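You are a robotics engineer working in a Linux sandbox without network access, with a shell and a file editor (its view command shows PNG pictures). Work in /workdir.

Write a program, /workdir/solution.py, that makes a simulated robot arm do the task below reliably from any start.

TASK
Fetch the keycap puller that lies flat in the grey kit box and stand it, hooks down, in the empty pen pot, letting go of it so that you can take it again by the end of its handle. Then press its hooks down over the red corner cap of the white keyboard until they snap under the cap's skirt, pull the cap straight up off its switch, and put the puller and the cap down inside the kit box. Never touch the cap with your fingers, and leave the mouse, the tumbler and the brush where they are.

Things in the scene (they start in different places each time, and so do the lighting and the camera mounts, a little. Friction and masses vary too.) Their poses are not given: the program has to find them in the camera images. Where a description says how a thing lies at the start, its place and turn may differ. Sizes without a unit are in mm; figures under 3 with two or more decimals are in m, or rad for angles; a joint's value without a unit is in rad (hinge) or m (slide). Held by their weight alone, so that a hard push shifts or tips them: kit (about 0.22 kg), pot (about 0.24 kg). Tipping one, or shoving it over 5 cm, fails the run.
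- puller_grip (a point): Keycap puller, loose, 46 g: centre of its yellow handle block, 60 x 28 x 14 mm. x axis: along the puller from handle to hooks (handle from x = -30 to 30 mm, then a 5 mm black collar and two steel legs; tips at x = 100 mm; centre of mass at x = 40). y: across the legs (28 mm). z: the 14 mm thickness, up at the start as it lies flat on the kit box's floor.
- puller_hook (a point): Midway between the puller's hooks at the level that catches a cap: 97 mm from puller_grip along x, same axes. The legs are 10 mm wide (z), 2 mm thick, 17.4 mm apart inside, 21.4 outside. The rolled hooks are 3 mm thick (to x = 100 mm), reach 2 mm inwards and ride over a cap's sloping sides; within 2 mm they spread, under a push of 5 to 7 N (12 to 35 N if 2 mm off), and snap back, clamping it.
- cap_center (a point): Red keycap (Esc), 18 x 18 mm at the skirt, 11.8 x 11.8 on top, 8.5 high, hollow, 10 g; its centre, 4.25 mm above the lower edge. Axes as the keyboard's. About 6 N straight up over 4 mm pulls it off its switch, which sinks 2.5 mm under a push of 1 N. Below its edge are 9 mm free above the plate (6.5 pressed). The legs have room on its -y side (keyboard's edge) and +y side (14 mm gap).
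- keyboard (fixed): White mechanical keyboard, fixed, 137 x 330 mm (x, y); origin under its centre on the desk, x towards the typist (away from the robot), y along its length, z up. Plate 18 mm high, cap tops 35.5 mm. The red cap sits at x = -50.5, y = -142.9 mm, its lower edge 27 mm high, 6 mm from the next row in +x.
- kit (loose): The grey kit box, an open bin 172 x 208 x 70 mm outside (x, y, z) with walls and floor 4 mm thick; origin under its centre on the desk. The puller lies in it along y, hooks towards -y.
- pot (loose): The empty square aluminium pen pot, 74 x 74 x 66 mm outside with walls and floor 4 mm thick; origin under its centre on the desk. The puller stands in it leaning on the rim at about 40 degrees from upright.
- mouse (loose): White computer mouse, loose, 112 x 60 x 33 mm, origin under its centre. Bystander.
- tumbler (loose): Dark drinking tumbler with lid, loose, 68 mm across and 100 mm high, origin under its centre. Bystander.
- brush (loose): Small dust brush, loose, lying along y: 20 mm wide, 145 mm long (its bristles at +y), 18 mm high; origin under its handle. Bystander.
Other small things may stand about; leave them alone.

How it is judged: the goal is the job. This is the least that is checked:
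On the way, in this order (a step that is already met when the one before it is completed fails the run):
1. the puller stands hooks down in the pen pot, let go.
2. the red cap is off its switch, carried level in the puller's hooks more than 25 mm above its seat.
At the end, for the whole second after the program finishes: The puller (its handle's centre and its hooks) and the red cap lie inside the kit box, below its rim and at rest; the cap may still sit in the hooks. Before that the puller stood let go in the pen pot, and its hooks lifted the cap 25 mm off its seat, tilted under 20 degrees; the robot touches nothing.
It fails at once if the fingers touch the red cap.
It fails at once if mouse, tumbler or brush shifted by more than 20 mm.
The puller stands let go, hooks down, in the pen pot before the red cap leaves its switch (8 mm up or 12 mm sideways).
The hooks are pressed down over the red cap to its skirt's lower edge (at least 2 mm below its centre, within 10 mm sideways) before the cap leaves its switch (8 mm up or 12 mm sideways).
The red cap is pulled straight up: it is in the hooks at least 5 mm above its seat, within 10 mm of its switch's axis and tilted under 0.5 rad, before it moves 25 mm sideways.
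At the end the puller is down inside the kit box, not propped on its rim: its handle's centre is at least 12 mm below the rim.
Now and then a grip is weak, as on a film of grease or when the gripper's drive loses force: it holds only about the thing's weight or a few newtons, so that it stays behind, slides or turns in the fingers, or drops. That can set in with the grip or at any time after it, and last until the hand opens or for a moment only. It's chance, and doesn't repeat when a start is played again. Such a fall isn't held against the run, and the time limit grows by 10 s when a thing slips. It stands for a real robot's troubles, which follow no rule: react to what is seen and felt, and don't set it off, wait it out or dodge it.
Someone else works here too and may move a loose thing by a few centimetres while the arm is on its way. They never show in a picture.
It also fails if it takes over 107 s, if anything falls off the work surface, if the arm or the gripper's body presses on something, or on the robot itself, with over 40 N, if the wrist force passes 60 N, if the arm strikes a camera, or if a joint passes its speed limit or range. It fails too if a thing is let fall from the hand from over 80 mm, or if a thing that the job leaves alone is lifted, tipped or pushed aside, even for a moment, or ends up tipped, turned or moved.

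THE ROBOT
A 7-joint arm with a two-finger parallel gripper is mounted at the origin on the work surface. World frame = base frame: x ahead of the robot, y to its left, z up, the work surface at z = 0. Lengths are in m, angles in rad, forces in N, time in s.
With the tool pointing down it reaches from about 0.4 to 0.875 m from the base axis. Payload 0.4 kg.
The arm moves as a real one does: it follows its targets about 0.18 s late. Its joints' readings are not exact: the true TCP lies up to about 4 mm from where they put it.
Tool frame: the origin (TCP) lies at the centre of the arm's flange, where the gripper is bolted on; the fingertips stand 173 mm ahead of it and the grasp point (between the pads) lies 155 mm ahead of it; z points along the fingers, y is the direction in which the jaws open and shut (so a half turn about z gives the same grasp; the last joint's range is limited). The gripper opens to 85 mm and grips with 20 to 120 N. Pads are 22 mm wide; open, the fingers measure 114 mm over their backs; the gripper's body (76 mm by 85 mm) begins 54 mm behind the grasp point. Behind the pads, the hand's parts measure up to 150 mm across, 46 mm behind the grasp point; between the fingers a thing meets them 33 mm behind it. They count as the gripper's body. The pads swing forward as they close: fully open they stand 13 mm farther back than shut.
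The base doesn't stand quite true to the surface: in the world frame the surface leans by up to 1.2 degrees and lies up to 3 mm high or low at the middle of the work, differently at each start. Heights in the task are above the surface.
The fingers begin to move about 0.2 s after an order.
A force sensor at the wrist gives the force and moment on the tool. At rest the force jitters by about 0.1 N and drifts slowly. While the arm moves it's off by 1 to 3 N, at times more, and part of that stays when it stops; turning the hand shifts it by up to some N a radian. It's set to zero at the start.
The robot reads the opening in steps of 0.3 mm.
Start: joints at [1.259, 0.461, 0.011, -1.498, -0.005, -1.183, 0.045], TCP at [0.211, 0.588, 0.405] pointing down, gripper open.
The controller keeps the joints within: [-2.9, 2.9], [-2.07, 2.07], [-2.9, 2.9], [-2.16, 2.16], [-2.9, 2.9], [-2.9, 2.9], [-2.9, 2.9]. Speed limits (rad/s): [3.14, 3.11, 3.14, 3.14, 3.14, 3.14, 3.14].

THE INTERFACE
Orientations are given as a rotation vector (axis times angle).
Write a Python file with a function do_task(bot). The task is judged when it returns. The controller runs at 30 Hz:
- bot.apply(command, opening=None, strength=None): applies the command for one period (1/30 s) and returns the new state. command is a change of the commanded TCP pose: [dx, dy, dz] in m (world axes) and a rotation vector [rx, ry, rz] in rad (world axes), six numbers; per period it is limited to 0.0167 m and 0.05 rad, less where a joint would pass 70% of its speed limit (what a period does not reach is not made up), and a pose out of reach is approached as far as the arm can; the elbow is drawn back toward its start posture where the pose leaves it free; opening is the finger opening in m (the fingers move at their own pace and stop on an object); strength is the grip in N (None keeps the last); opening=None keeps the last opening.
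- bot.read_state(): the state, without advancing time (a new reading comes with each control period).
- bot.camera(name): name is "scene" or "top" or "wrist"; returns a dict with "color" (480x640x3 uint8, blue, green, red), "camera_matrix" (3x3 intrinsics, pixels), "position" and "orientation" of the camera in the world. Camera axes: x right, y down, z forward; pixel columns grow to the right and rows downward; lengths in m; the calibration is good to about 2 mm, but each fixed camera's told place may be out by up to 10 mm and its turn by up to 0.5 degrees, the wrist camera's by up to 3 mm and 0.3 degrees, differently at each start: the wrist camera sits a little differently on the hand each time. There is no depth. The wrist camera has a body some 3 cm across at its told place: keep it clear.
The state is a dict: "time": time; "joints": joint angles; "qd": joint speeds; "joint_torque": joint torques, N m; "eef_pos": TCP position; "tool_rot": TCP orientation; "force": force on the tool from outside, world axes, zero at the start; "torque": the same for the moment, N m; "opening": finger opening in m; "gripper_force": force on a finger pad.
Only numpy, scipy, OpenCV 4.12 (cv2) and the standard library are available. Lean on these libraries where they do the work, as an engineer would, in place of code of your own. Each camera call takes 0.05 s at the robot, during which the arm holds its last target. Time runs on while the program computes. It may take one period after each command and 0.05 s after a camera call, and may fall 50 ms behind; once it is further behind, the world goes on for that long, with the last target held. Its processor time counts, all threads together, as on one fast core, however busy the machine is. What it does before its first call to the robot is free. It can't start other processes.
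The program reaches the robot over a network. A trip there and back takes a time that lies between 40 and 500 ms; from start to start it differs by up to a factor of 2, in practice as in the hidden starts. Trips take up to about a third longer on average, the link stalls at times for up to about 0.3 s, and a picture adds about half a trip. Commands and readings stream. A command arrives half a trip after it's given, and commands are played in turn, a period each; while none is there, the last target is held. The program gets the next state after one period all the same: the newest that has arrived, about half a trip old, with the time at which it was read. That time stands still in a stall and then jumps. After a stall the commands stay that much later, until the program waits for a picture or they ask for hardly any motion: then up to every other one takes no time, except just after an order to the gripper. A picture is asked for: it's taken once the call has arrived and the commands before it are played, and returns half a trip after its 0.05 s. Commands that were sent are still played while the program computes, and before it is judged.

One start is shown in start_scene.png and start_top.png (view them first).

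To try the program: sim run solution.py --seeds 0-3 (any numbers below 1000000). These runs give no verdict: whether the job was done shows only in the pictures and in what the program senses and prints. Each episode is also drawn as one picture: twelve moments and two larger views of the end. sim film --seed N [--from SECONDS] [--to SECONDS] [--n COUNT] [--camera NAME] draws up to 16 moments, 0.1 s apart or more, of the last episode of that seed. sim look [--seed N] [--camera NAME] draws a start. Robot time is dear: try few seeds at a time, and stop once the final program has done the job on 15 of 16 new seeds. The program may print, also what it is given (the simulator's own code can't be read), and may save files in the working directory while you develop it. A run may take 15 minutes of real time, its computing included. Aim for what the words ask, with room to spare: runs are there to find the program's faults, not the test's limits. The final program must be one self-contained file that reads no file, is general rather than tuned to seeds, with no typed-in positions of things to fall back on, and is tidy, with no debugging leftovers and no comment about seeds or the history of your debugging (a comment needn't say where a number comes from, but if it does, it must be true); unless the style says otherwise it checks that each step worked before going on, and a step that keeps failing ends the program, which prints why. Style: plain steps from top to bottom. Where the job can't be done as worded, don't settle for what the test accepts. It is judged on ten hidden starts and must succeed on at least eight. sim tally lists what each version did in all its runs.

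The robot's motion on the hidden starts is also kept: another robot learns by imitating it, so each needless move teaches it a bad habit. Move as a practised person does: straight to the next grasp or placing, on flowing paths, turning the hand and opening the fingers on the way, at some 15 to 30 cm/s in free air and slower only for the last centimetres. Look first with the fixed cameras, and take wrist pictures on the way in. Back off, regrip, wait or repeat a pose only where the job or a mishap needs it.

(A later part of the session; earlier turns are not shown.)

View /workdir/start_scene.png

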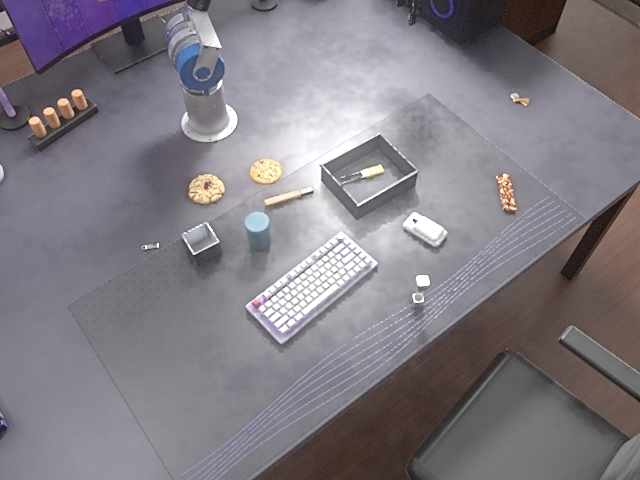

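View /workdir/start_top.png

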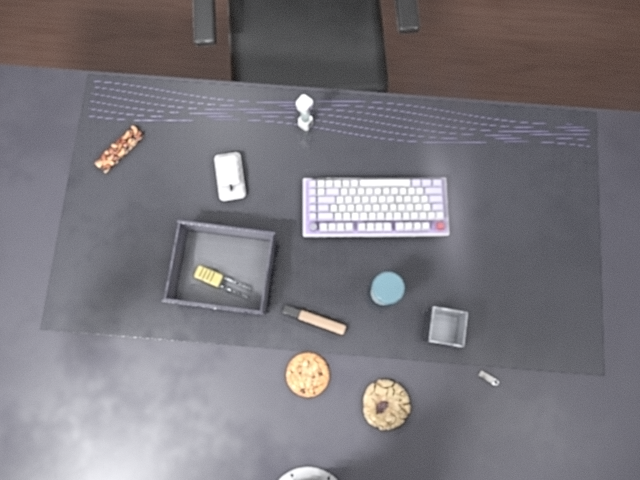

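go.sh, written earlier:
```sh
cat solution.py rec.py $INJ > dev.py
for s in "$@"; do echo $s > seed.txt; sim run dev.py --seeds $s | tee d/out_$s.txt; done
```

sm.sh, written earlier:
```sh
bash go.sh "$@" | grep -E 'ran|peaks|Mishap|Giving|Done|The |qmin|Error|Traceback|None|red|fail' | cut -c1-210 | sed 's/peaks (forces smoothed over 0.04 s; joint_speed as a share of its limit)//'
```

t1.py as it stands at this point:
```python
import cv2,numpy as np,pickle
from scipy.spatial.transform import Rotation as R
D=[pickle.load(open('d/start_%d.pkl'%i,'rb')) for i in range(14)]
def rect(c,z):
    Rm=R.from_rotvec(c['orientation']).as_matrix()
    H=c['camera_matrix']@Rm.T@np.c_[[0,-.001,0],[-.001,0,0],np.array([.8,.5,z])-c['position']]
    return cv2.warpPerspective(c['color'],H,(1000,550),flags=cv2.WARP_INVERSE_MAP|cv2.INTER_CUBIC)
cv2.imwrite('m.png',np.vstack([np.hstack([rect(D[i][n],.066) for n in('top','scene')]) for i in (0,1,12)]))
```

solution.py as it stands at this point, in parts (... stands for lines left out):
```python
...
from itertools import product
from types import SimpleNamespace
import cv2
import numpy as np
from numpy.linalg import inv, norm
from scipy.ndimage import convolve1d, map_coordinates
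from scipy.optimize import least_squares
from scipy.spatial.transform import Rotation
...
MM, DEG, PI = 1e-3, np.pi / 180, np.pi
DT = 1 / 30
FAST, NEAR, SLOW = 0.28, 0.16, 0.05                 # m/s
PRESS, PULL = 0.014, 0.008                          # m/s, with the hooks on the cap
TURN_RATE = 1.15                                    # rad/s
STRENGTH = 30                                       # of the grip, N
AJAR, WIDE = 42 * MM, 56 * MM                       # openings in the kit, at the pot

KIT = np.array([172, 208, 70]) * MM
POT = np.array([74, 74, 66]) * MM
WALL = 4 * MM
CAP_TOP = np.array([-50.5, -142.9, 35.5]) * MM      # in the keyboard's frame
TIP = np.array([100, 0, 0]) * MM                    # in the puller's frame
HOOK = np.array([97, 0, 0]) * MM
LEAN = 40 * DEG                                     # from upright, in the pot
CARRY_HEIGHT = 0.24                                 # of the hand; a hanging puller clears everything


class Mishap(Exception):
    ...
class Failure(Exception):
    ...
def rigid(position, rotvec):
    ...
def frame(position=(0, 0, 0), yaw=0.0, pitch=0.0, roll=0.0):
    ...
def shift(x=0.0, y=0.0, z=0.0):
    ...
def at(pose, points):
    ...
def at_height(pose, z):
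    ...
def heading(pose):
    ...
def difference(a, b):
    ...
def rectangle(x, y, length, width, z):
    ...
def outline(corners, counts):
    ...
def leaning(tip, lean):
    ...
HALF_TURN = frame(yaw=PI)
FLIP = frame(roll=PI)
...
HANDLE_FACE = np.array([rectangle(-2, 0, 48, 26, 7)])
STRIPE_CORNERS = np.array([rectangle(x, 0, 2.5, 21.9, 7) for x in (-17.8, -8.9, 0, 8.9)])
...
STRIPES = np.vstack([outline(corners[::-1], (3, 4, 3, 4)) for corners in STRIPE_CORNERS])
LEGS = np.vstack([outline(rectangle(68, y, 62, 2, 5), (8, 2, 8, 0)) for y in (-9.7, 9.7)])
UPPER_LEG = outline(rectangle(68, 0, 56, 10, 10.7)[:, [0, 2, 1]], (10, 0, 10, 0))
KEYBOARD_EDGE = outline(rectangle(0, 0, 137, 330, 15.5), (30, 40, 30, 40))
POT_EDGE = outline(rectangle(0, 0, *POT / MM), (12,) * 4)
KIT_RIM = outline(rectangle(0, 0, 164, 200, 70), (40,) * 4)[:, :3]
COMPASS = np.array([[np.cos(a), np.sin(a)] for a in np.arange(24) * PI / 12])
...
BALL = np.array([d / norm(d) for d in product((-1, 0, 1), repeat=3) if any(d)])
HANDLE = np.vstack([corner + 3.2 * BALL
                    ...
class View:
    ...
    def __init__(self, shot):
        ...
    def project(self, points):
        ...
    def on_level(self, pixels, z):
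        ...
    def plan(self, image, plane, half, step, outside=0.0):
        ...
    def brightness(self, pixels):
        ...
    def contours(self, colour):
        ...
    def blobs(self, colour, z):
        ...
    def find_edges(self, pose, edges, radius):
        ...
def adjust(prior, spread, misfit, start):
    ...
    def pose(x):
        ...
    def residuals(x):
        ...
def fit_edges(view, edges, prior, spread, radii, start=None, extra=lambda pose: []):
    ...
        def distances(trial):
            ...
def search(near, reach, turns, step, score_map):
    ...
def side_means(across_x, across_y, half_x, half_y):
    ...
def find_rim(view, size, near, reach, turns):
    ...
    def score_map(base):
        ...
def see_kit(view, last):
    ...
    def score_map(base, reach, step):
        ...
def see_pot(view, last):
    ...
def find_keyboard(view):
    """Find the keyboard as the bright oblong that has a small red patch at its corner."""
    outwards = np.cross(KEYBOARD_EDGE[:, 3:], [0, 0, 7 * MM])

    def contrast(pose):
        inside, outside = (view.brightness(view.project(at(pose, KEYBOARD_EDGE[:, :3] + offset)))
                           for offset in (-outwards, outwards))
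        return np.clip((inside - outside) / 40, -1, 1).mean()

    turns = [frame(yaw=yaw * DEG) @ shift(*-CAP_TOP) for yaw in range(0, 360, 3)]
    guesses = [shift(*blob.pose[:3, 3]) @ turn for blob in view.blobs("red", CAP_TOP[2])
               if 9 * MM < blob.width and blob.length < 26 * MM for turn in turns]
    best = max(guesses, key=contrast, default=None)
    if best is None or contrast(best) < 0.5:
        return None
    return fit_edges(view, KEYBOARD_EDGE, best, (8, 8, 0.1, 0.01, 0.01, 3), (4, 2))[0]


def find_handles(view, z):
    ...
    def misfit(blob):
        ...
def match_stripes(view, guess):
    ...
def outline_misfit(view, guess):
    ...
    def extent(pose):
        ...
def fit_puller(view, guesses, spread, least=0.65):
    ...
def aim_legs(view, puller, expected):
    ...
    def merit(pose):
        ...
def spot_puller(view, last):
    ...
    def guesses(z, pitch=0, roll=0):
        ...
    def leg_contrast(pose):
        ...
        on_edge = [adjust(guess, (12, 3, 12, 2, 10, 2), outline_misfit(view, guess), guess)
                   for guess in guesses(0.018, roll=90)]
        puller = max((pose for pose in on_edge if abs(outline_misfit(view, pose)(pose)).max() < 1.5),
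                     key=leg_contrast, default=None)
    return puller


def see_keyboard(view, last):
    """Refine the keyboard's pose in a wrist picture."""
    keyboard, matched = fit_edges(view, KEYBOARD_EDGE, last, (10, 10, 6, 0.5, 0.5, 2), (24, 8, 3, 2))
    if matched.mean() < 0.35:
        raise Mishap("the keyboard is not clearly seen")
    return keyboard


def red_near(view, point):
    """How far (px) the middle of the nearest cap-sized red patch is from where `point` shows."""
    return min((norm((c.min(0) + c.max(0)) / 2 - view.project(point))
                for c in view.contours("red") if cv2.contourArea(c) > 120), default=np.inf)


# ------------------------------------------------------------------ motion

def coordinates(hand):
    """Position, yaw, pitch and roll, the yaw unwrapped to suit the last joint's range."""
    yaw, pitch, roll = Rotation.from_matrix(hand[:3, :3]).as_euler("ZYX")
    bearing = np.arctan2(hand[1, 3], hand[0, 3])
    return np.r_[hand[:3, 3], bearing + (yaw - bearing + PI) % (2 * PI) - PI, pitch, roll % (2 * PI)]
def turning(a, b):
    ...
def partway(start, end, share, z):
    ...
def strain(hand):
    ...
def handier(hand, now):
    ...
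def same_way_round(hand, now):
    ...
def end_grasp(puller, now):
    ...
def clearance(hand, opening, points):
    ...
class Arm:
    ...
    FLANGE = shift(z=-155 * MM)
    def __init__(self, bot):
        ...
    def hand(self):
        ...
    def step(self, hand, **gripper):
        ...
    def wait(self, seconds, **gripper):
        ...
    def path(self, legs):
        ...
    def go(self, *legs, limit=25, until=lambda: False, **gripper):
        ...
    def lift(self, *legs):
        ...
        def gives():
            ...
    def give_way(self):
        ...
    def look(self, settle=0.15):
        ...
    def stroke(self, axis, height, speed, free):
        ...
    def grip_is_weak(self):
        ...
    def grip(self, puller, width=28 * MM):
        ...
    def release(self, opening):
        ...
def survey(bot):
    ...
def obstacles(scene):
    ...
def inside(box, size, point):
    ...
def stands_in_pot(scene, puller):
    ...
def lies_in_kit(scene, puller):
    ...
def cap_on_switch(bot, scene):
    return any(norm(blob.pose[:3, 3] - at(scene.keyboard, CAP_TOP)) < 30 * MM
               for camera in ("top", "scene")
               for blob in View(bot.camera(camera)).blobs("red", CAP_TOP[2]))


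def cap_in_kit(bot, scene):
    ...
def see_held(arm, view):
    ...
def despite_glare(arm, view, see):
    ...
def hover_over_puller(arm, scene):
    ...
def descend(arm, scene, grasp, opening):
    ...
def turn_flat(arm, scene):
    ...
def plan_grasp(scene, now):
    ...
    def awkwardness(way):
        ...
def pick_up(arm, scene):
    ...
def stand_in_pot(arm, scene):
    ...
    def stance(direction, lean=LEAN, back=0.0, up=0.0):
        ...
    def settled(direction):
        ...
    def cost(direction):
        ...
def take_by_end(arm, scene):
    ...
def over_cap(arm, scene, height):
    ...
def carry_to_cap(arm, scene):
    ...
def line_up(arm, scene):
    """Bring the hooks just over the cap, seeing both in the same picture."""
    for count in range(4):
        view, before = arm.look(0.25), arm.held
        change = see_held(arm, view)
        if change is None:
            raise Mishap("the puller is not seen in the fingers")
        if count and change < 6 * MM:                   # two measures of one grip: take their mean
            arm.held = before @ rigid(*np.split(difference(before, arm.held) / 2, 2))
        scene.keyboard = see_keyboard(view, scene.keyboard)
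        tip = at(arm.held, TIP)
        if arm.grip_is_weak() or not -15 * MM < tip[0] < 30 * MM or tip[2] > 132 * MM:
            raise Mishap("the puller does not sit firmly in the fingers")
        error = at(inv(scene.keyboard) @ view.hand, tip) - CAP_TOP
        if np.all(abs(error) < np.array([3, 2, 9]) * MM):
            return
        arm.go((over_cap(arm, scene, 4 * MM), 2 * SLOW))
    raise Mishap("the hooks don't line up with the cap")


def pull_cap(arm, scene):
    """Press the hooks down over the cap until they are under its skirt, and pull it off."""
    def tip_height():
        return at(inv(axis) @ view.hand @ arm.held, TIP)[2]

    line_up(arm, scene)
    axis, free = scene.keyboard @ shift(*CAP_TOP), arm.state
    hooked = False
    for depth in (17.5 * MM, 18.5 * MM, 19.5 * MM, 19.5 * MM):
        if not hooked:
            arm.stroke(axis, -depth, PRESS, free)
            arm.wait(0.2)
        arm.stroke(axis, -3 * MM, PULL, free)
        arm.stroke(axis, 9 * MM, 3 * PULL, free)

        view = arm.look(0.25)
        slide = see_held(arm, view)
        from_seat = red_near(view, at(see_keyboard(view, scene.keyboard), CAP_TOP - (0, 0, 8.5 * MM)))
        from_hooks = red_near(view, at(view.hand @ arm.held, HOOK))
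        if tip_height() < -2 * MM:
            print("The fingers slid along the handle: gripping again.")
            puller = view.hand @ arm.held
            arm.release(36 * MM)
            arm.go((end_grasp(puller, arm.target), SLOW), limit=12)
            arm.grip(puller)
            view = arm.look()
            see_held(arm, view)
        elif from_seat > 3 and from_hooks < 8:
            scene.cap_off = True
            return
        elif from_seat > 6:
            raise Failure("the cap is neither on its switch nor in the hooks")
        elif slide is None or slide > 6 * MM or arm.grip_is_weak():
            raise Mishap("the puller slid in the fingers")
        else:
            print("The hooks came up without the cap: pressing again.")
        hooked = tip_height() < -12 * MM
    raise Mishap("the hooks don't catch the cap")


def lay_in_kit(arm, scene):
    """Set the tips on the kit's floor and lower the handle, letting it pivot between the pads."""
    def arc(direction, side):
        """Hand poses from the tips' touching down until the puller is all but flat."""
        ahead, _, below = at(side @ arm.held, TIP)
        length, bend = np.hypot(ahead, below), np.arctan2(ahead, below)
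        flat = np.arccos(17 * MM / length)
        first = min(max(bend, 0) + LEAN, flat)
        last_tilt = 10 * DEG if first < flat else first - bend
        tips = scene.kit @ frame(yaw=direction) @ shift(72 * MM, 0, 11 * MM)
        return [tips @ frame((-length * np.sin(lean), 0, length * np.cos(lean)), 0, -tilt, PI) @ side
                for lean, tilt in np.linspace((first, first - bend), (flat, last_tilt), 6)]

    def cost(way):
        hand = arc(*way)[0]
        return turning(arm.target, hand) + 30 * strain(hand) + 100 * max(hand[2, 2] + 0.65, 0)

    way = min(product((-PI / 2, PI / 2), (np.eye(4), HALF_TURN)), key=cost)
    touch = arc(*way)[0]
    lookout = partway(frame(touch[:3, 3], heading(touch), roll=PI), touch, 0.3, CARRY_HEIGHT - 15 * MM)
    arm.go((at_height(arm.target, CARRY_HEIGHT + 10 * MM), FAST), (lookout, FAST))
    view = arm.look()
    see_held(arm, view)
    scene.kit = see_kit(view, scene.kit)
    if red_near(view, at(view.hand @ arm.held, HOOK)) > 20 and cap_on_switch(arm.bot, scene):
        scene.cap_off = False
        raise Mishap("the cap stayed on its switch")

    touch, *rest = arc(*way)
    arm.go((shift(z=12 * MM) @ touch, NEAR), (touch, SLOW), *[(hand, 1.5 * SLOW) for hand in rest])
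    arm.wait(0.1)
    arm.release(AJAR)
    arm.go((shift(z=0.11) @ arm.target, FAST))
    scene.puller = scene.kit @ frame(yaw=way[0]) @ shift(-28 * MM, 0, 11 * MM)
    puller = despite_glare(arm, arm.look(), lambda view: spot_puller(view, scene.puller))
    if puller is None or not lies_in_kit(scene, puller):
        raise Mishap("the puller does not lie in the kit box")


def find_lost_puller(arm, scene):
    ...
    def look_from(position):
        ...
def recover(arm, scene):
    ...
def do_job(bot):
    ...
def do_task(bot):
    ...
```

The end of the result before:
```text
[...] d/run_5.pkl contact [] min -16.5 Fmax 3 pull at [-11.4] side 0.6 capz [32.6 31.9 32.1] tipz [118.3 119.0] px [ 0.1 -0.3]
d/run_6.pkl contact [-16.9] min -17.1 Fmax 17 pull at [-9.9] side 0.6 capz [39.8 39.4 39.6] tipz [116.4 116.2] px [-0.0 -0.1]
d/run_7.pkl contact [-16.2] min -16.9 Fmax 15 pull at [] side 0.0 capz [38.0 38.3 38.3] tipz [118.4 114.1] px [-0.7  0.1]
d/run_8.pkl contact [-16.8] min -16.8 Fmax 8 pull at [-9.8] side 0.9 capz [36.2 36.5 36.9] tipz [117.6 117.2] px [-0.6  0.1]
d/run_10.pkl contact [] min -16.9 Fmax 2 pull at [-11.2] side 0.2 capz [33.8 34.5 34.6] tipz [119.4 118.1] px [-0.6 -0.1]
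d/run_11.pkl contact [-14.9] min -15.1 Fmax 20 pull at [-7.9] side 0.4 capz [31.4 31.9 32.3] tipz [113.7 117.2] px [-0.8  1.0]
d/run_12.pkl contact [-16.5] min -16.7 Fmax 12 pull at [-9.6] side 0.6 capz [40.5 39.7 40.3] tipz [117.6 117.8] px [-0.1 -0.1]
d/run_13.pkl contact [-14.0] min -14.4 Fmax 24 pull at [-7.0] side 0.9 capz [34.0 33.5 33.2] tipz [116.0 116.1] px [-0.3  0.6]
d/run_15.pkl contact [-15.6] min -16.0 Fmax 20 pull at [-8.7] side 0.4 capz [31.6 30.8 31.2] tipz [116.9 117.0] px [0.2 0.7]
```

```bash
cd /workdir; python3 - <<'E'
s=open('solution.py').read()
def rep(a,b,n=1):
    global s
    assert s.count(a)==n,(a,s.count(a))
    s=s.replace(a,b)
def cut(a,b,new):
    global s
    i=s.index(a);j=s.index(b,i);s=s[:i]+new+s[j:]
cut('def see_keyboard','# ------------------------------------------------------------------ motion','''def nearest_red(view, point):
    """The middle (px) of the cap-sized red patch nearest to where `point` shows in a wrist picture."""
    middles = [(c.min(0) + c.max(0)) / 2 for c in view.contours("red") if cv2.contourArea(c) > 120]
    return min(middles, key=lambda middle: norm(middle - view.project(point)), default=np.full(2, np.inf))


def red_distance(view, point):
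    return norm(nearest_red(view, point) - view.project(point))


def see_keyboard(view, last):
    """Refine the keyboard's pose on its outline in a wrist picture."""
    keyboard, matched = fit_edges(view, KEYBOARD_EDGE, last, (5, 5, 6, 0.3, 0.3, 2), (8, 4, 2))
    if matched.mean() < 0.35:
        raise Mishap("the keyboard is not clearly seen")
    return keyboard


def see_cap(view, last):
    """The keyboard's pose, found from the red cap on it and checked against the cap again."""
    seat = at(last, CAP_SEAT)
    if red_distance(view, seat) > 50:
        raise Failure("the red cap is not seen on the keyboard")
    seen = view.on_level([nearest_red(view, seat)], seat[2])[0]
    keyboard = see_keyboard(view, shift(*seen - seat) @ last)
    if red_distance(view, at(keyboard, CAP_SEAT)) > 4:
        raise Mishap("the red cap and the keyboard's outline don't agree")
    return keyboard


''')
rep("TIP = np.array","CAP_SEAT = np.array([-50.5, -142.9, 27]) * MM\nTIP = np.array")
rep("scene.keyboard = see_keyboard(view, scene.keyboard)","scene.keyboard = see_cap(view, scene.keyboard)")
cut("def pull_cap","def lay_in_kit",'''def regrip_on_cap(arm, view):
    """Take a new hold of the puller, which has stayed behind on the cap; returns a new picture."""
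    print("The fingers slid along the handle: gripping again.")
    puller = view.hand @ arm.held
    arm.release(36 * MM)
    arm.go((end_grasp(puller, arm.target), SLOW), limit=12)
    arm.grip(puller)
    view = arm.look()
    see_held(arm, view)
    return view


def cap_came_up(arm, scene, view):
    """Whether the cap is in the raised hooks; if the picture leaves doubt, raise them further."""
    def distances(view):
        return (red_distance(view, at(see_keyboard(view, scene.keyboard), CAP_SEAT)),
                red_distance(view, at(view.hand @ arm.held, HOOK)))

    from_seat, from_hooks = distances(view)
    if from_seat < 3.5 and from_hooks < 8:
        arm.go((shift(z=20 * MM) @ arm.target, 2 * SLOW))
        from_seat, from_hooks = distances(arm.look())
    if from_seat > 6 and from_hooks > 9:
        raise Failure("the cap is neither on its switch nor in the hooks")
    return from_seat > 3.5 and from_hooks < 9


def pull_cap(arm, scene):
    """Press the hooks down over the cap until they are under its skirt, and pull it off."""
    def tip_height(view):
        return at(inv(axis) @ view.hand @ arm.held, TIP)[2]

    line_up(arm, scene)
    axis, free = scene.keyboard @ shift(*CAP_TOP), arm.state
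    hooked = False
    for depth in (17 * MM, 18.5 * MM, 19.5 * MM, 19.5 * MM):
        if not hooked:
            arm.stroke(axis, -depth, PRESS, free)
            arm.wait(0.2)
        arm.stroke(axis, -3 * MM, PULL, free)
        arm.stroke(axis, 9 * MM, 3 * PULL, free)        # no further, or sliding fingers lose the handle

        view = arm.look(0.25)
        slide = see_held(arm, view)
        hooked = False
        if tip_height(view) < -2 * MM:
            hooked = tip_height(regrip_on_cap(arm, view)) < -12 * MM
        elif cap_came_up(arm, scene, view):
            scene.cap_off = True
            return
        elif slide is None or slide > 6 * MM or arm.grip_is_weak():
            raise Mishap("the puller slid in the fingers")
        else:
            print("The hooks came up without the cap: pressing again.")
            line_up(arm, scene)
    raise Mishap("the hooks don't catch the cap")


''')
rep("red_near(","red_distance(")
rep('''                  "wood":''','''                  "hazy red": [((165, 60, 80), (180, 255, 255)), ((0, 60, 80), (4, 255, 255))],
                  "wood":''')
rep('blobs("red"','blobs("hazy red"',3)
rep("if 9 * MM < blob.width and blob.length < 26 * MM","if 8 * MM < blob.width and blob.length < 30 * MM")
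open('solution.py','w').write(s)
s=open('rec.py').read().replace("red_near","red_distance");open('rec.py','w').write(s)
E
python3 - <<'E'
from solution import *
import pickle,time
np.set_printoptions(precision=3,suppress=True,linewidth=190)
S=[pickle.load(open('d/start_%d.pkl'%i,'rb')) for i in range(14)]
P=pickle.load(open('keep/d15.pkl','rb'))[1];S.append({'top':P[0][2],'scene':P[1][2]})
for d in S:
    t=time.time();k=[find_keyboard(View(d[n])) for n in('top','scene')];print([None if x is None else np.r_[x[:2,3],heading(x)] for x in k],round(time.time()-t,2))
for s in range(10,16):
    L,P,F=pickle.load(open('keep/d%d.pkl'%s,'rb'));ks=[x for x in F if len(x[1])==len(KEYBOARD_EDGE)];K=ks[0][3]
    for x in ks[1:3]:
        v=View(P[x[0]][2]);K=see_cap(v,K);print(s,at(K,CAP_TOP)*1e3,at(x[3],CAP_TOP)*1e3,red_distance(v,at(K,CAP_SEAT)).round(1))
E
```

```text
[array([ 0.587, -0.041, -0.152]), array([ 0.576, -0.032, -0.139])] 0.08
[array([ 0.693, -0.086,  0.133]), array([ 0.713, -0.099,  0.135])] 0.06
[array([ 0.627, -0.016, -0.126]), array([ 0.613, -0.011, -0.113])] 0.08
[array([ 0.601, -0.161,  0.023]), array([ 0.605, -0.16 ,  0.03 ])] 0.07
[array([ 0.635, -0.125, -0.131]), array([ 0.627, -0.126, -0.123])] 0.05
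[array([ 0.651,  0.045, -0.076]), array([ 0.653,  0.037, -0.055])] 0.05
[array([ 0.629, -0.084, -0.03 ]), array([ 0.631, -0.082, -0.025])] 0.06
[array([ 0.653,  0.062, -0.085]), array([ 0.643,  0.073, -0.077])] 0.06
[array([ 0.534, -0.046,  0.084]), array([ 0.553, -0.052,  0.082])] 0.06
[array([ 0.603, -0.038,  0.08 ]), array([ 0.592, -0.036,  0.084])] 0.06
[array([ 0.656, -0.052, -0.11 ]), array([ 0.666, -0.044, -0.105])] 0.06
[array([ 0.591,  0.049, -0.14 ]), array([ 0.594,  0.035, -0.139])] 0.05
[array([ 0.576, -0.086, -0.1  ]), array([ 0.59 , -0.099, -0.098])] 0.07
[array([ 0.674, -0.103, -0.076]), array([ 0.666, -0.114, -0.074])] 0.05
[array([ 0.672, -0.061, -0.139]), array([ 0.675, -0.059, -0.135])] 0.06
10 [ 596.435 -192.254   34.362] [ 596.134 -192.275   33.838] 0.5
10 [ 596.419 -192.38    34.503] [ 596.317 -192.326   34.474] 0.2
11 [532.591 -89.51   31.326] [532.378 -89.407  31.35 ] 1.3
11 [532.41  -89.102  32.3  ] [531.941 -89.025  31.928] 0.2
12 [ 516.253 -232.206   40.436] [ 516.188 -232.17    40.49 ] 0.2
12 [ 516.28  -232.356   40.095] [ 515.886 -232.323   39.718] 0.4
13 [ 604.736 -254.889   34.358] [ 604.368 -254.883   33.985] 0.7
13 [ 604.766 -254.866   34.163] [ 604.052 -254.736   33.511] 0.5
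14 [ 557.391 -287.286   37.6  ] [ 555.471 -273.132   37.165] 0.7
14 [ 557.352 -287.216   37.62 ] [ 555.711 -273.194   37.659] 0.2
15 [ 603.539 -196.988   31.678] [ 603.528 -196.999   31.644] 0.7
15 [ 603.501 -197.579   31.178] [ 603.393 -197.631   30.849] 0.2
```

```bash
cd /workdir && cat -n solution.py | sed -n 1,480p
```

```bash
cd /workdir && cat -n solution.py | sed -n '481,$p'
```

```bash
cd /workdir && cat sm.sh go.sh rec.py; sim tally | tail -30
```

```text
     1	"""Pull the red keycap with the keycap puller and put both into the kit box.
     2	
     3	Poses are 4x4 matrices in the world frame unless named otherwise. The hand's
     4	frame has the tool's axes and sits at the grasp point between the pads; the
     5	wrist camera is on its +x side. `held` is the puller's pose in that frame.
     6	"""
     7	from itertools import product
     8	from types import SimpleNamespace
     9	
    10	import cv2
    11	import numpy as np
    12	from numpy.linalg import inv, norm
    13	from scipy.ndimage import convolve1d, map_coordinates
    14	from scipy.optimize import least_squares
    15	from scipy.spatial.transform import Rotation
    16	
    17	cv2.setNumThreads(1)
    18	
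    19	MM, DEG, PI = 1e-3, np.pi / 180, np.pi
    20	DT = 1 / 30
    21	FAST, NEAR, SLOW = 0.28, 0.16, 0.05                 # m/s
    22	PRESS, PULL = 0.014, 0.008                          # m/s, with the hooks on the cap
    23	TURN_RATE = 1.15                                    # rad/s
    24	STRENGTH = 30                                       # of the grip, N
    25	AJAR, WIDE = 42 * MM, 56 * MM                       # openings in the kit, at the pot
    26	
    27	KIT = np.array([172, 208, 70]) * MM
    28	POT = np.array([74, 74, 66]) * MM
    29	WALL = 4 * MM
    30	CAP_TOP = np.array([-50.5, -142.9, 35.5]) * MM      # in the keyboard's frame
    31	CAP_SEAT = np.array([-50.5, -142.9, 27]) * MM
    32	TIP = np.array([100, 0, 0]) * MM                    # in the puller's frame
    33	HOOK = np.array([97, 0, 0]) * MM
    34	LEAN = 40 * DEG                                     # from upright, in the pot
    35	CARRY_HEIGHT = 0.24                                 # of the hand; a hanging puller clears everything
    36	
    37	
    38	class Mishap(Exception):
    39	    """A step did not work; the job goes on from wherever the puller is now."""
    40	
    41	
    42	class Failure(Exception):
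    43	    """The job can't go on."""
    44	
    45	
    46	# ---------------------------------------------------------------- geometry
    47	
    48	def rigid(position, rotvec):
    49	    pose = np.eye(4)
    50	    pose[:3, :3] = cv2.Rodrigues(np.array(rotvec, float))[0]
    51	    pose[:3, 3] = position
    52	    return pose
    53	
    54	
    55	def frame(position=(0, 0, 0), yaw=0.0, pitch=0.0, roll=0.0):
    56	    return rigid(position, Rotation.from_euler("ZYX", [yaw, pitch, roll]).as_rotvec())
    57	
    58	
    59	def shift(x=0.0, y=0.0, z=0.0):
    60	    return rigid((x, y, z), (0, 0, 0))
    61	
    62	
    63	def at(pose, points):
    64	    return np.asarray(points) @ pose[:3, :3].T + pose[:3, 3]
    65	
    66	
    67	def at_height(pose, z):
    68	    return shift(z=z - pose[2, 3]) @ pose
    69	
    70	
    71	def heading(pose):
    72	    return np.arctan2(pose[1, 0], pose[0, 0])
    73	
    74	
    75	def difference(a, b):
    76	    """The shift and the rotation vector that take the pose a to b, in a's axes."""
    77	    offset = inv(a) @ b
    78	    return np.r_[offset[:3, 3], Rotation.from_matrix(offset[:3, :3]).as_rotvec()]
    79	
    80	
    81	def rectangle(x, y, length, width, z):
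    82	    """Corners in m, anticlockwise from above, of a level rectangle given in mm."""
    83	    signs = np.array([[-1, -1, 0], [1, -1, 0], [1, 1, 0], [-1, 1, 0]])
    84	    return (signs * [length / 2, width / 2, 0] + [x, y, z]) * MM
    85	
    86	
    87	def outline(corners, counts):
    88	    """Rows of (point, direction) along a polygon, `counts` of them on each side."""
    89	    sides = np.roll(corners, -1, axis=0) - corners
    90	    return np.array([np.r_[corner + (i + 0.5) / n * side, side / norm(side)]
    91	                     for corner, side, n in zip(corners, sides, counts) for i in range(n)])
    92	
    93	
    94	def leaning(tip, lean):
    95	    """The puller with its tips at the frame `tip`, its handle leaning towards -x."""
    96	    return tip @ frame(pitch=PI / 2 - lean) @ shift(*-TIP)
    97	
    98	
    99	HALF_TURN = frame(yaw=PI)
   100	FLIP = frame(roll=PI)
   101	
   102	# Both broad faces of the handle carry four dark stripes.
   103	HANDLE_FACE = np.array([rectangle(-2, 0, 48, 26, 7)])
   104	STRIPE_CORNERS = np.array([rectangle(x, 0, 2.5, 21.9, 7) for x in (-17.8, -8.9, 0, 8.9)])
   105	# Edges as seen from +z; the brighter side is on the left of each direction.
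   106	STRIPES = np.vstack([outline(corners[::-1], (3, 4, 3, 4)) for corners in STRIPE_CORNERS])
   107	LEGS = np.vstack([outline(rectangle(68, y, 62, 2, 5), (8, 2, 8, 0)) for y in (-9.7, 9.7)])
   108	UPPER_LEG = outline(rectangle(68, 0, 56, 10, 10.7)[:, [0, 2, 1]], (10, 0, 10, 0))
   109	KEYBOARD_EDGE = outline(rectangle(0, 0, 137, 330, 15.5), (30, 40, 30, 40))
   110	POT_EDGE = outline(rectangle(0, 0, *POT / MM), (12,) * 4)
   111	KIT_RIM = outline(rectangle(0, 0, 164, 200, 70), (40,) * 4)[:, :3]
   112	COMPASS = np.array([[np.cos(a), np.sin(a)] for a in np.arange(24) * PI / 12])
   113	# The yellow part of the handle: a box with a ball at each corner.
   114	BALL = np.array([d / norm(d) for d in product((-1, 0, 1), repeat=3) if any(d)])
   115	HANDLE = np.vstack([corner + 3.2 * BALL
   116	                    for corner in product((-25.6, 24.6), (-10.4, 10.4), (-3.8, 3.8))]) * MM
   117	
   118	
   119	# ------------------------------------------------------------------ vision
   120	
   121	class View:
   122	    """One picture and the geometry of the camera that took it."""
   123	
   124	    def __init__(self, shot):
   125	        self.bgr = shot["color"]
   126	        self.matrix = np.array(shot["camera_matrix"])
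   127	        self.pose = rigid(shot["position"], shot["orientation"])
   128	        self.projection = self.matrix @ inv(self.pose)[:3]
   129	        self.hsv = cv2.cvtColor(self.bgr, cv2.COLOR_BGR2HSV)
   130	        gray = cv2.cvtColor(self.bgr, cv2.COLOR_BGR2GRAY).astype(np.float32)
   131	        self.gray = cv2.GaussianBlur(gray, (0, 0), 0.6)
   132	
   133	    def project(self, points):
   134	        pixels = at(self.projection, points)
   135	        return pixels[..., :2] / pixels[..., 2:]
   136	
   137	    def on_level(self, pixels, z):
   138	        """Where the rays through `pixels` meet the level z."""
   139	        rays = np.c_[pixels, np.ones(len(pixels))] @ inv(self.projection[:, :3]).T
   140	        return self.pose[:3, 3] + rays * (z - self.pose[2, 3]) / rays[:, 2:]
   141	
   142	    def plan(self, image, plane, half, step, outside=0.0):
   143	        """`image` resampled on a square grid in the xy plane of the pose `plane`."""
   144	        n = round(half / step)
   145	        grid = np.array([[step, 0, -n * step], [0, step, -n * step], [0, 0, 0], [0, 0, 1]])
   146	        return cv2.warpPerspective(image, self.projection @ plane @ grid, (2 * n + 1,) * 2,
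   147	                                   flags=cv2.WARP_INVERSE_MAP | cv2.INTER_LINEAR, borderValue=outside)
   148	
   149	    def brightness(self, pixels):
   150	        return map_coordinates(self.gray, [pixels[..., 1], pixels[..., 0]], order=1, mode="nearest")
   151	
   152	    def contours(self, colour):
   153	        ranges = {"yellow": [((21, 60, 50), (38, 255, 255))],
   154	                  "red": [((168, 90, 80), (180, 255, 255)), ((0, 90, 80), (5, 255, 255))],
   155	                  "hazy red": [((165, 60, 80), (180, 255, 255)), ((0, 60, 80), (4, 255, 255))],
   156	                  "wood": [((8, 40, 110), (19, 160, 255))],
   157	                  "teal": [((85, 50, 50), (105, 255, 255))]}[colour]
   158	        mask = sum(cv2.inRange(self.hsv, *limits) for limits in ranges)
   159	        mask = cv2.morphologyEx(mask, cv2.MORPH_CLOSE, np.ones((3, 3), np.uint8))
   160	        found = cv2.findContours(mask, cv2.RETR_EXTERNAL, cv2.CHAIN_APPROX_NONE)[0]
   161	        return [contour[:, 0] for contour in found if cv2.contourArea(contour) > 10]
   162	
   163	    def blobs(self, colour, z):
   164	        """Patches of a colour, measured as if they lay on the level z."""
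   165	        blobs = []
   166	        for contour in self.contours(colour):
   167	            flat = (self.on_level(contour, z)[:, :2] / MM).astype(np.float32)
   168	            m = cv2.moments(cv2.convexHull(flat))
   169	            centre = (m["m10"] / m["m00"] * MM, m["m01"] / m["m00"] * MM, z)
   170	            axis = np.arctan2(2 * m["mu11"], m["mu20"] - m["mu02"]) / 2
   171	            width, length = sorted(cv2.minAreaRect(flat)[1])
   172	            if cv2.contourArea(flat) > 0.5 * width * length and 0.25 < norm(centre) < 1.0:
   173	                blobs.append(SimpleNamespace(pose=frame(centre, axis), length=length * MM,
   174	                                             width=width * MM))
   175	        return blobs
   176	
   177	    def find_edges(self, pose, edges, radius):
   178	        """For each model edge: the best match within `radius` px, its normal, its contrast."""
   179	        pixels = self.project(at(pose, edges[:, :3]))
   180	        along = self.project(at(pose, edges[:, :3] + MM * edges[:, 3:])) - pixels
   181	        normals = along[:, ::-1] * [1, -1] / norm(along, axis=1, keepdims=True)
   182	        offsets = np.arange(-radius - 0.75, radius + 0.8, 0.25)
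   183	        profiles = self.brightness(pixels[:, None] + offsets[:, None] * normals[:, None])
   184	        steps = profiles[:, 6:] - profiles[:, :-6]
   185	        return pixels + offsets[3 + steps.argmax(1), None] * normals, normals, steps.max(1)
   186	
   187	
   188	def adjust(prior, spread, misfit, start):
   189	    """The pose near `prior` that minimises misfit(pose), in pixels, ignoring outliers.
   190	
   191	    `spread` says how far the pose may be from the prior, along its own axes (mm)
   192	    and about them (degrees).
   193	    """
   194	    scale = np.multiply(spread, [MM] * 3 + [DEG] * 3)
   195	
   196	    def pose(x):
   197	        return prior @ rigid(x[:3] * scale[:3], x[3:] * scale[3:])
   198	
   199	    def residuals(x):
   200	        errors = misfit(pose(x))
   201	        return np.concatenate([np.sign(errors) * np.sqrt(np.log1p(2 * errors ** 2)), x])
   202	
   203	    first = difference(prior, start) / scale
   204	    change = least_squares(lambda x: residuals(first + x), np.zeros(6), ftol=1e-4, max_nfev=30).x
   205	    return pose(first + change)
   206	
   207	
   208	def fit_edges(view, edges, prior, spread, radii, start=None, extra=lambda pose: []):
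   209	    """Snap a model's edges to the picture; returns the pose and which edges match."""
   210	    pose = prior if start is None else start
   211	    for radius in radii:
   212	        pixels, normals, contrast = view.find_edges(pose, edges, radius)
   213	        seen = contrast > 4
   214	
   215	        def distances(trial):
   216	            return ((view.project(at(trial, edges[:, :3])) - pixels) * normals).sum(1)
   217	
   218	        pose = adjust(prior, spread, lambda p: np.concatenate([distances(p)[seen], extra(p)]), pose)
   219	    return pose, seen & (abs(distances(pose)) < 0.8)
   220	
   221	
   222	def search(near, reach, turns, step, score_map):
   223	    """The best (score, pose) among level poses within `reach` of `near`, turned by `turns` degrees.
   224	
   225	    score_map(base) scores every shift of the pose `base`, on a plan centred on it.
   226	    """
   227	    n, found = round(reach / step), []
   228	    for turn in turns:
   229	        base = frame(near[:3, 3], heading(near) + turn * DEG)
   230	        scores = score_map(base)
   231	        middle = slice(len(scores) // 2 - n, len(scores) // 2 + n + 1)
   232	        _, best, _, cell = cv2.minMaxLoc(scores[middle, middle])
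   233	        found.append((best, base @ shift(*(np.array(cell) - n) * step)))
   234	    return max(found, key=lambda item: item[0])
   235	
   236	
   237	def side_means(across_x, across_y, half_x, half_y):
   238	    """For a rectangle centred on each cell of a plan: the mean response along its four sides."""
   239	    ends = cv2.blur(across_x, (1, 2 * half_y - 1))
   240	    flanks = cv2.blur(across_y, (2 * half_x - 1, 1))
   241	    return [np.roll(ends, half_x, 1), np.roll(ends, -half_x, 1),
   242	            np.roll(flanks, half_y, 0), np.roll(flanks, -half_y, 0)]
   243	
   244	
   245	def find_rim(view, size, near, reach, turns):
   246	    """Find an open box by the thin bright line of its rim; returns (score, pose)."""
   247	    step = WALL / 2
   248	    halves = np.round((size[:2] - WALL) / 2 / step).astype(int)
   249	    image = np.log(view.gray + 20)
   250	
   251	    def score_map(base):
   252	        plan = view.plan(image, base @ shift(z=size[2]), reach + size.max() / 2, step)
   253	        plan = cv2.GaussianBlur(plan, (0, 0), 0.6)
   254	        ridges = [np.clip((2 * plan - np.roll(plan, 2, axis) - np.roll(plan, -2, axis)) / 0.3, -1, 1)
   255	                  for axis in (1, 0)]
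   256	        sides = side_means(*ridges, *halves)
   257	        return (np.mean(sides, 0) + np.min(sides, 0)) / 2
   258	
   259	    return search(near, reach, turns, step, score_map)
   260	
   261	
   262	def see_kit(view, last):
   263	    """The kit box in a wrist picture, which shows a part of it; it may have been moved."""
   264	    image = np.log(cv2.GaussianBlur(view.gray, (0, 0), 1) + 20)
   265	    image[330:] = np.nan                                # the hand fills these rows
   266	    edges = {70: [(82, 100), (89, 104)], 4: [(82, 100)]}    # height: half sizes, mm
   267	
   268	    def score_map(base, reach, step):
   269	        sides = []
   270	        for z, rectangles in edges.items():
   271	            plan = view.plan(image, base @ shift(z=z * MM), reach + 0.11, step, np.nan)
   272	            dy, dx = np.abs(np.gradient(plan))
   273	            straight = [np.nan_to_num(np.clip((a - 2 * b) / 0.02, 0, 1) - 0.3) for a, b in ((dx, dy), (dy, dx))]
   274	            for halves in rectangles:
   275	                sides += side_means(*straight, *(round(half * MM / step) for half in halves))
   276	        return np.mean(sides, 0)
   277	
   278	    kit = last
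   279	    for reach, turns, step in ((0.07, range(-18, 19, 2), 2 * MM), (0.006, np.arange(-2, 2.1, 0.5), MM)):
   280	        score, kit = search(kit, reach, turns, step, lambda base: score_map(base, reach, step))
   281	    if score < 0.05:
   282	        raise Mishap("the kit box is not where it was seen")
   283	    return kit
   284	
   285	
   286	def see_pot(view, last):
   287	    """The pot in a wrist picture; it may have been moved."""
   288	    _, rough = find_rim(view, POT, last, 0.08, range(-30, 31, 3))
   289	    pot, matched = fit_edges(view, POT_EDGE, rough, (4, 4, 6, 0.2, 0.2, 3), (4, 2))
   290	    if matched.mean() < 0.4:
   291	        raise Mishap("the pot is not where it was seen")
   292	    return pot
   293	
   294	
   295	def find_keyboard(view):
   296	    """Find the keyboard as the bright oblong that has a small red patch at its corner."""
   297	    outwards = np.cross(KEYBOARD_EDGE[:, 3:], [0, 0, 7 * MM])
   298	
   299	    def contrast(pose):
   300	        inside, outside = (view.brightness(view.project(at(pose, KEYBOARD_EDGE[:, :3] + offset)))
   301	                           for offset in (-outwards, outwards))
   302	        return np.clip((inside - outside) / 40, -1, 1).mean()
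   303	
   304	    turns = [frame(yaw=yaw * DEG) @ shift(*-CAP_TOP) for yaw in range(0, 360, 3)]
   305	    guesses = [shift(*blob.pose[:3, 3]) @ turn for blob in view.blobs("hazy red", CAP_TOP[2])
   306	               if 8 * MM < blob.width and blob.length < 30 * MM for turn in turns]
   307	    best = max(guesses, key=contrast, default=None)
   308	    if best is None or contrast(best) < 0.5:
   309	        return None
   310	    return fit_edges(view, KEYBOARD_EDGE, best, (8, 8, 0.1, 0.01, 0.01, 3), (4, 2))[0]
   311	
   312	
   313	def find_handles(view, z):
   314	    """Poses of the yellow patches that could be the lying handle, likeliest first."""
   315	    def misfit(blob):
   316	        return abs(blob.length - 60 * MM) + abs(blob.width - 28 * MM)
   317	
   318	    return [blob.pose for blob in sorted(view.blobs("yellow", z), key=misfit) if misfit(blob) < 35 * MM]
   319	
   320	
   321	def match_stripes(view, guess):
   322	    """Move a guessed puller across the picture, and pitch it, until its stripes lie on dark lines."""
   323	    reach, size = 24, 128                               # px
   324	    centre = view.project(guess[:3, 3])
   325	    if not (0 < centre[0] < view.gray.shape[1] and 0 < centre[1] < view.gray.shape[0]):
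   326	        return guess
   327	    patch = np.log(cv2.getRectSubPix(view.gray, (size + 2 * reach,) * 2, tuple(centre)) + 10)
   328	    dark = np.minimum(cv2.morphologyEx(patch, cv2.MORPH_BLACKHAT, np.ones((11, 11))), 0.2)
   329	    found = []
   330	    for pitch in range(-12, 13, 2):
   331	        pose = guess @ rigid((0, 0, 0), (0, pitch * DEG, 0))
   332	        face, bars = np.zeros((2, size, size), np.float32)
   333	        for mask, shapes in ((face, HANDLE_FACE), (bars, STRIPE_CORNERS)):
   334	            cv2.fillPoly(mask, np.int32(view.project(at(pose, shapes)) - centre + size / 2), 1)
   335	        template = bars / max(bars.sum(), 1) - (face > bars) / max((face > bars).sum(), 1)
   336	        _, score, _, cell = cv2.minMaxLoc(cv2.matchTemplate(dark, np.float32(template), cv2.TM_CCORR))
   337	        across = (np.array(cell) - reach) / view.matrix[0, 0] * at(inv(view.pose), pose[:3, 3])[2]
   338	        found.append((score, shift(*view.pose[:3, :2] @ across) @ pose))
   339	    return max(found, key=lambda item: item[0])[1]
   340	
   341	
   342	def outline_misfit(view, guess):
   343	    """A function of the puller's pose: how far the handle's outline is from the nearest yellow patch.
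   344	
   345	    It gives a value for each compass direction, in units of 3 px.
   346	    """
   347	    def extent(pose):
   348	        return (view.project(at(pose, HANDLE)) @ COMPASS.T).max(0)
   349	
   350	    patches = [(c @ COMPASS.T).max(0) for c in view.contours("yellow") if cv2.contourArea(c) > 300]
   351	    seen = min(patches, key=lambda patch: norm(patch - extent(guess)), default=0)
   352	    return lambda pose: (extent(pose) - seen) / 3
   353	
   354	
   355	def fit_puller(view, guesses, spread, least=0.65):
   356	    """Fit the puller's stripes, legs and outline to a wrist picture; None if no guess fits."""
   357	    best_score, best = least, None
   358	    for guess in guesses:
   359	        if at(inv(guess), view.pose[:3, 3])[2] < 0:
   360	            guess = guess @ FLIP
   361	        misfit = outline_misfit(view, guess)
   362	        # Glare can wash the yellow out of the handle's face; the stripes still show then.
   363	        for start in (match_stripes(view, guess), adjust(guess, spread, misfit, guess)):
   364	            pose, matched = fit_edges(view, np.vstack([STRIPES, LEGS]), guess, spread, (4, 2, 2), start, misfit)
   365	            on_outline = np.mean(abs(misfit(pose)) < 1)
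   366	            score = matched[:len(STRIPES)].mean() + np.interp(on_outline, (0, 0.45, 1), (-0.7, -0.05, 0.05))
   367	            if score > best_score:
   368	                best_score, best = score, pose
   369	        if best_score > 0.85:
   370	            break
   371	    return best
   372	
   373	
   374	def aim_legs(view, puller, expected):
   375	    """Turn a puller seen end-on about its handle until the legs' outlines lie on edges."""
   376	    sections = np.array([[(0, y + dy, z) for dy in (-1, 1) for z in (-5, 5)] for y in (-9.7, 9.7)]) * MM
   377	    sight = sections - at(inv(puller), view.pose[:3, 3])
   378	    points = np.array([leg[pick(bearings)] + (x * MM, 0, 0)
   379	                       for leg, bearings in zip(sections, sight[..., 1] / sight[..., 2])
   380	                       for pick in (np.argmin, np.argmax) for x in range(45, 99, 2)])
   381	
   382	    def merit(pose):
   383	        pixels = view.project(at(pose, points))
   384	        contrast = abs(view.brightness(pixels + (0.7, 0)) - view.brightness(pixels - (0.7, 0)))
   385	        skew = pose[:3, 0] @ expected[:3, 1] / DEG
   386	        return np.sqrt(contrast).mean() - 0.08 * skew ** 2
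   387	
   388	    return max((puller @ rigid((0, 0, 0), (0, 0, a * DEG)) for a in np.arange(-3, 3.05, 0.1)), key=merit)
   389	
   390	
   391	def spot_puller(view, last):
   392	    """The loose puller in a wrist picture from above: flat, sloping or on its edge. None if unseen."""
   393	    def guesses(z, pitch=0, roll=0):
   394	        return [shift(z=-7 * MM) @ handle @ end @ frame(pitch=pitch * DEG, roll=roll * DEG)
   395	                for handle in find_handles(view, z + 7 * MM)[:1] for end in (np.eye(4), HALF_TURN)]
   396	
   397	    def leg_contrast(pose):
   398	        both_ways = [view.find_edges(pose, UPPER_LEG * np.repeat((1, way), 3), 3)[2] for way in (1, -1)]
   399	        return np.median(np.maximum(*both_ways))
   400	
   401	    puller = fit_puller(view, guesses(last[2, 3]), (6, 6, 8, 1, 1.5, 10), least=0.85)
   402	    if puller is None:
   403	        sloping = [guess for z, pitch in ((0.01, 0), (0.04, 0), (0.08, 47), (0.04, 22), (0.03, -25))
   404	                   for guess in guesses(z, pitch)]
   405	        puller = fit_puller(view, [last] + sloping, (12, 12, 20, 12, 15, 12), least=0.82)
   406	    if puller is None:
   407	        on_edge = [adjust(guess, (12, 3, 12, 2, 10, 2), outline_misfit(view, guess), guess)
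   408	                   for guess in guesses(0.018, roll=90)]
   409	        puller = max((pose for pose in on_edge if abs(outline_misfit(view, pose)(pose)).max() < 1.5),
   410	                     key=leg_contrast, default=None)
   411	    return puller
   412	
   413	
   414	def nearest_red(view, point):
   415	    """The middle (px) of the cap-sized red patch nearest to where `point` shows in a wrist picture."""
   416	    middles = [(c.min(0) + c.max(0)) / 2 for c in view.contours("red") if cv2.contourArea(c) > 120]
   417	    return min(middles, key=lambda middle: norm(middle - view.project(point)), default=np.full(2, np.inf))
   418	
   419	
   420	def red_distance(view, point):
   421	    return norm(nearest_red(view, point) - view.project(point))
   422	
   423	
   424	def see_keyboard(view, last):
   425	    """Refine the keyboard's pose on its outline in a wrist picture."""
   426	    keyboard, matched = fit_edges(view, KEYBOARD_EDGE, last, (5, 5, 6, 0.3, 0.3, 2), (8, 4, 2))
   427	    if matched.mean() < 0.35:
   428	        raise Mishap("the keyboard is not clearly seen")
   429	    return keyboard
   430	
   431	
   432	def see_cap(view, last):
   433	    """The keyboard's pose, found from the red cap on it and checked against the cap again."""
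   434	    seat = at(last, CAP_SEAT)
   435	    if red_distance(view, seat) > 50:
   436	        raise Failure("the red cap is not seen on the keyboard")
   437	    seen = view.on_level([nearest_red(view, seat)], seat[2])[0]
   438	    keyboard = see_keyboard(view, shift(*seen - seat) @ last)
   439	    if red_distance(view, at(keyboard, CAP_SEAT)) > 4:
   440	        raise Mishap("the red cap and the keyboard's outline don't agree")
   441	    return keyboard
   442	
   443	
   444	# ------------------------------------------------------------------ motion
   445	
   446	def coordinates(hand):
   447	    """Position, yaw, pitch and roll, the yaw unwrapped to suit the last joint's range."""
   448	    yaw, pitch, roll = Rotation.from_matrix(hand[:3, :3]).as_euler("ZYX")
   449	    bearing = np.arctan2(hand[1, 3], hand[0, 3])
   450	    return np.r_[hand[:3, 3], bearing + (yaw - bearing + PI) % (2 * PI) - PI, pitch, roll % (2 * PI)]
   451	
   452	
   453	def turning(a, b):
   454	    return abs(coordinates(a)[3] - coordinates(b)[3])
   455	
   456	
   457	def partway(start, end, share, z):
   458	    """The hand pose a share of the way from start to end, at the height z."""
   459	    point = (1 - share) * coordinates(start) + share * coordinates(end)
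   460	    return frame((point[0], point[1], z), *point[3:])
   461	
   462	
   463	def strain(hand):
   464	    """How far (rad) a hand pose takes the elbow and the wrist out of their easy range."""
   465	    shoulder_height, arm_length, hand_length = 0.273, 0.921, 0.280
   466	    wrist = at(hand, (0, 0, -hand_length)) - (0, 0, shoulder_height)
   467	    bearing = np.arctan2(wrist[1], wrist[0])
   468	    elbow = 2 * np.arccos(min(norm(wrist) / arm_length, 1))
   469	    forearm = frame(yaw=bearing, pitch=np.arccos(wrist[2] / norm(wrist)) + elbow / 2)
   470	    twist, bend, spin = Rotation.from_matrix((inv(forearm) @ hand @ HALF_TURN)[:3, :3]).as_euler("ZYZ")
   471	    excess = [elbow - 2.0, 0.7 - elbow, 0.65 - bend, abs(twist) - 1.4, abs(spin) - 2.6,
   472	              abs(coordinates(hand)[3] - bearing) - 2.6]
   473	    return np.maximum(excess, 0).sum()
   474	
   475	
   476	def handier(hand, now):
   477	    """Of a grasp and its half-turned twin, the one that is easier to reach from `now`."""
   478	    return min((hand, hand @ HALF_TURN), key=lambda option: turning(now, option) + 20 * strain(option))
   479	
   480
```

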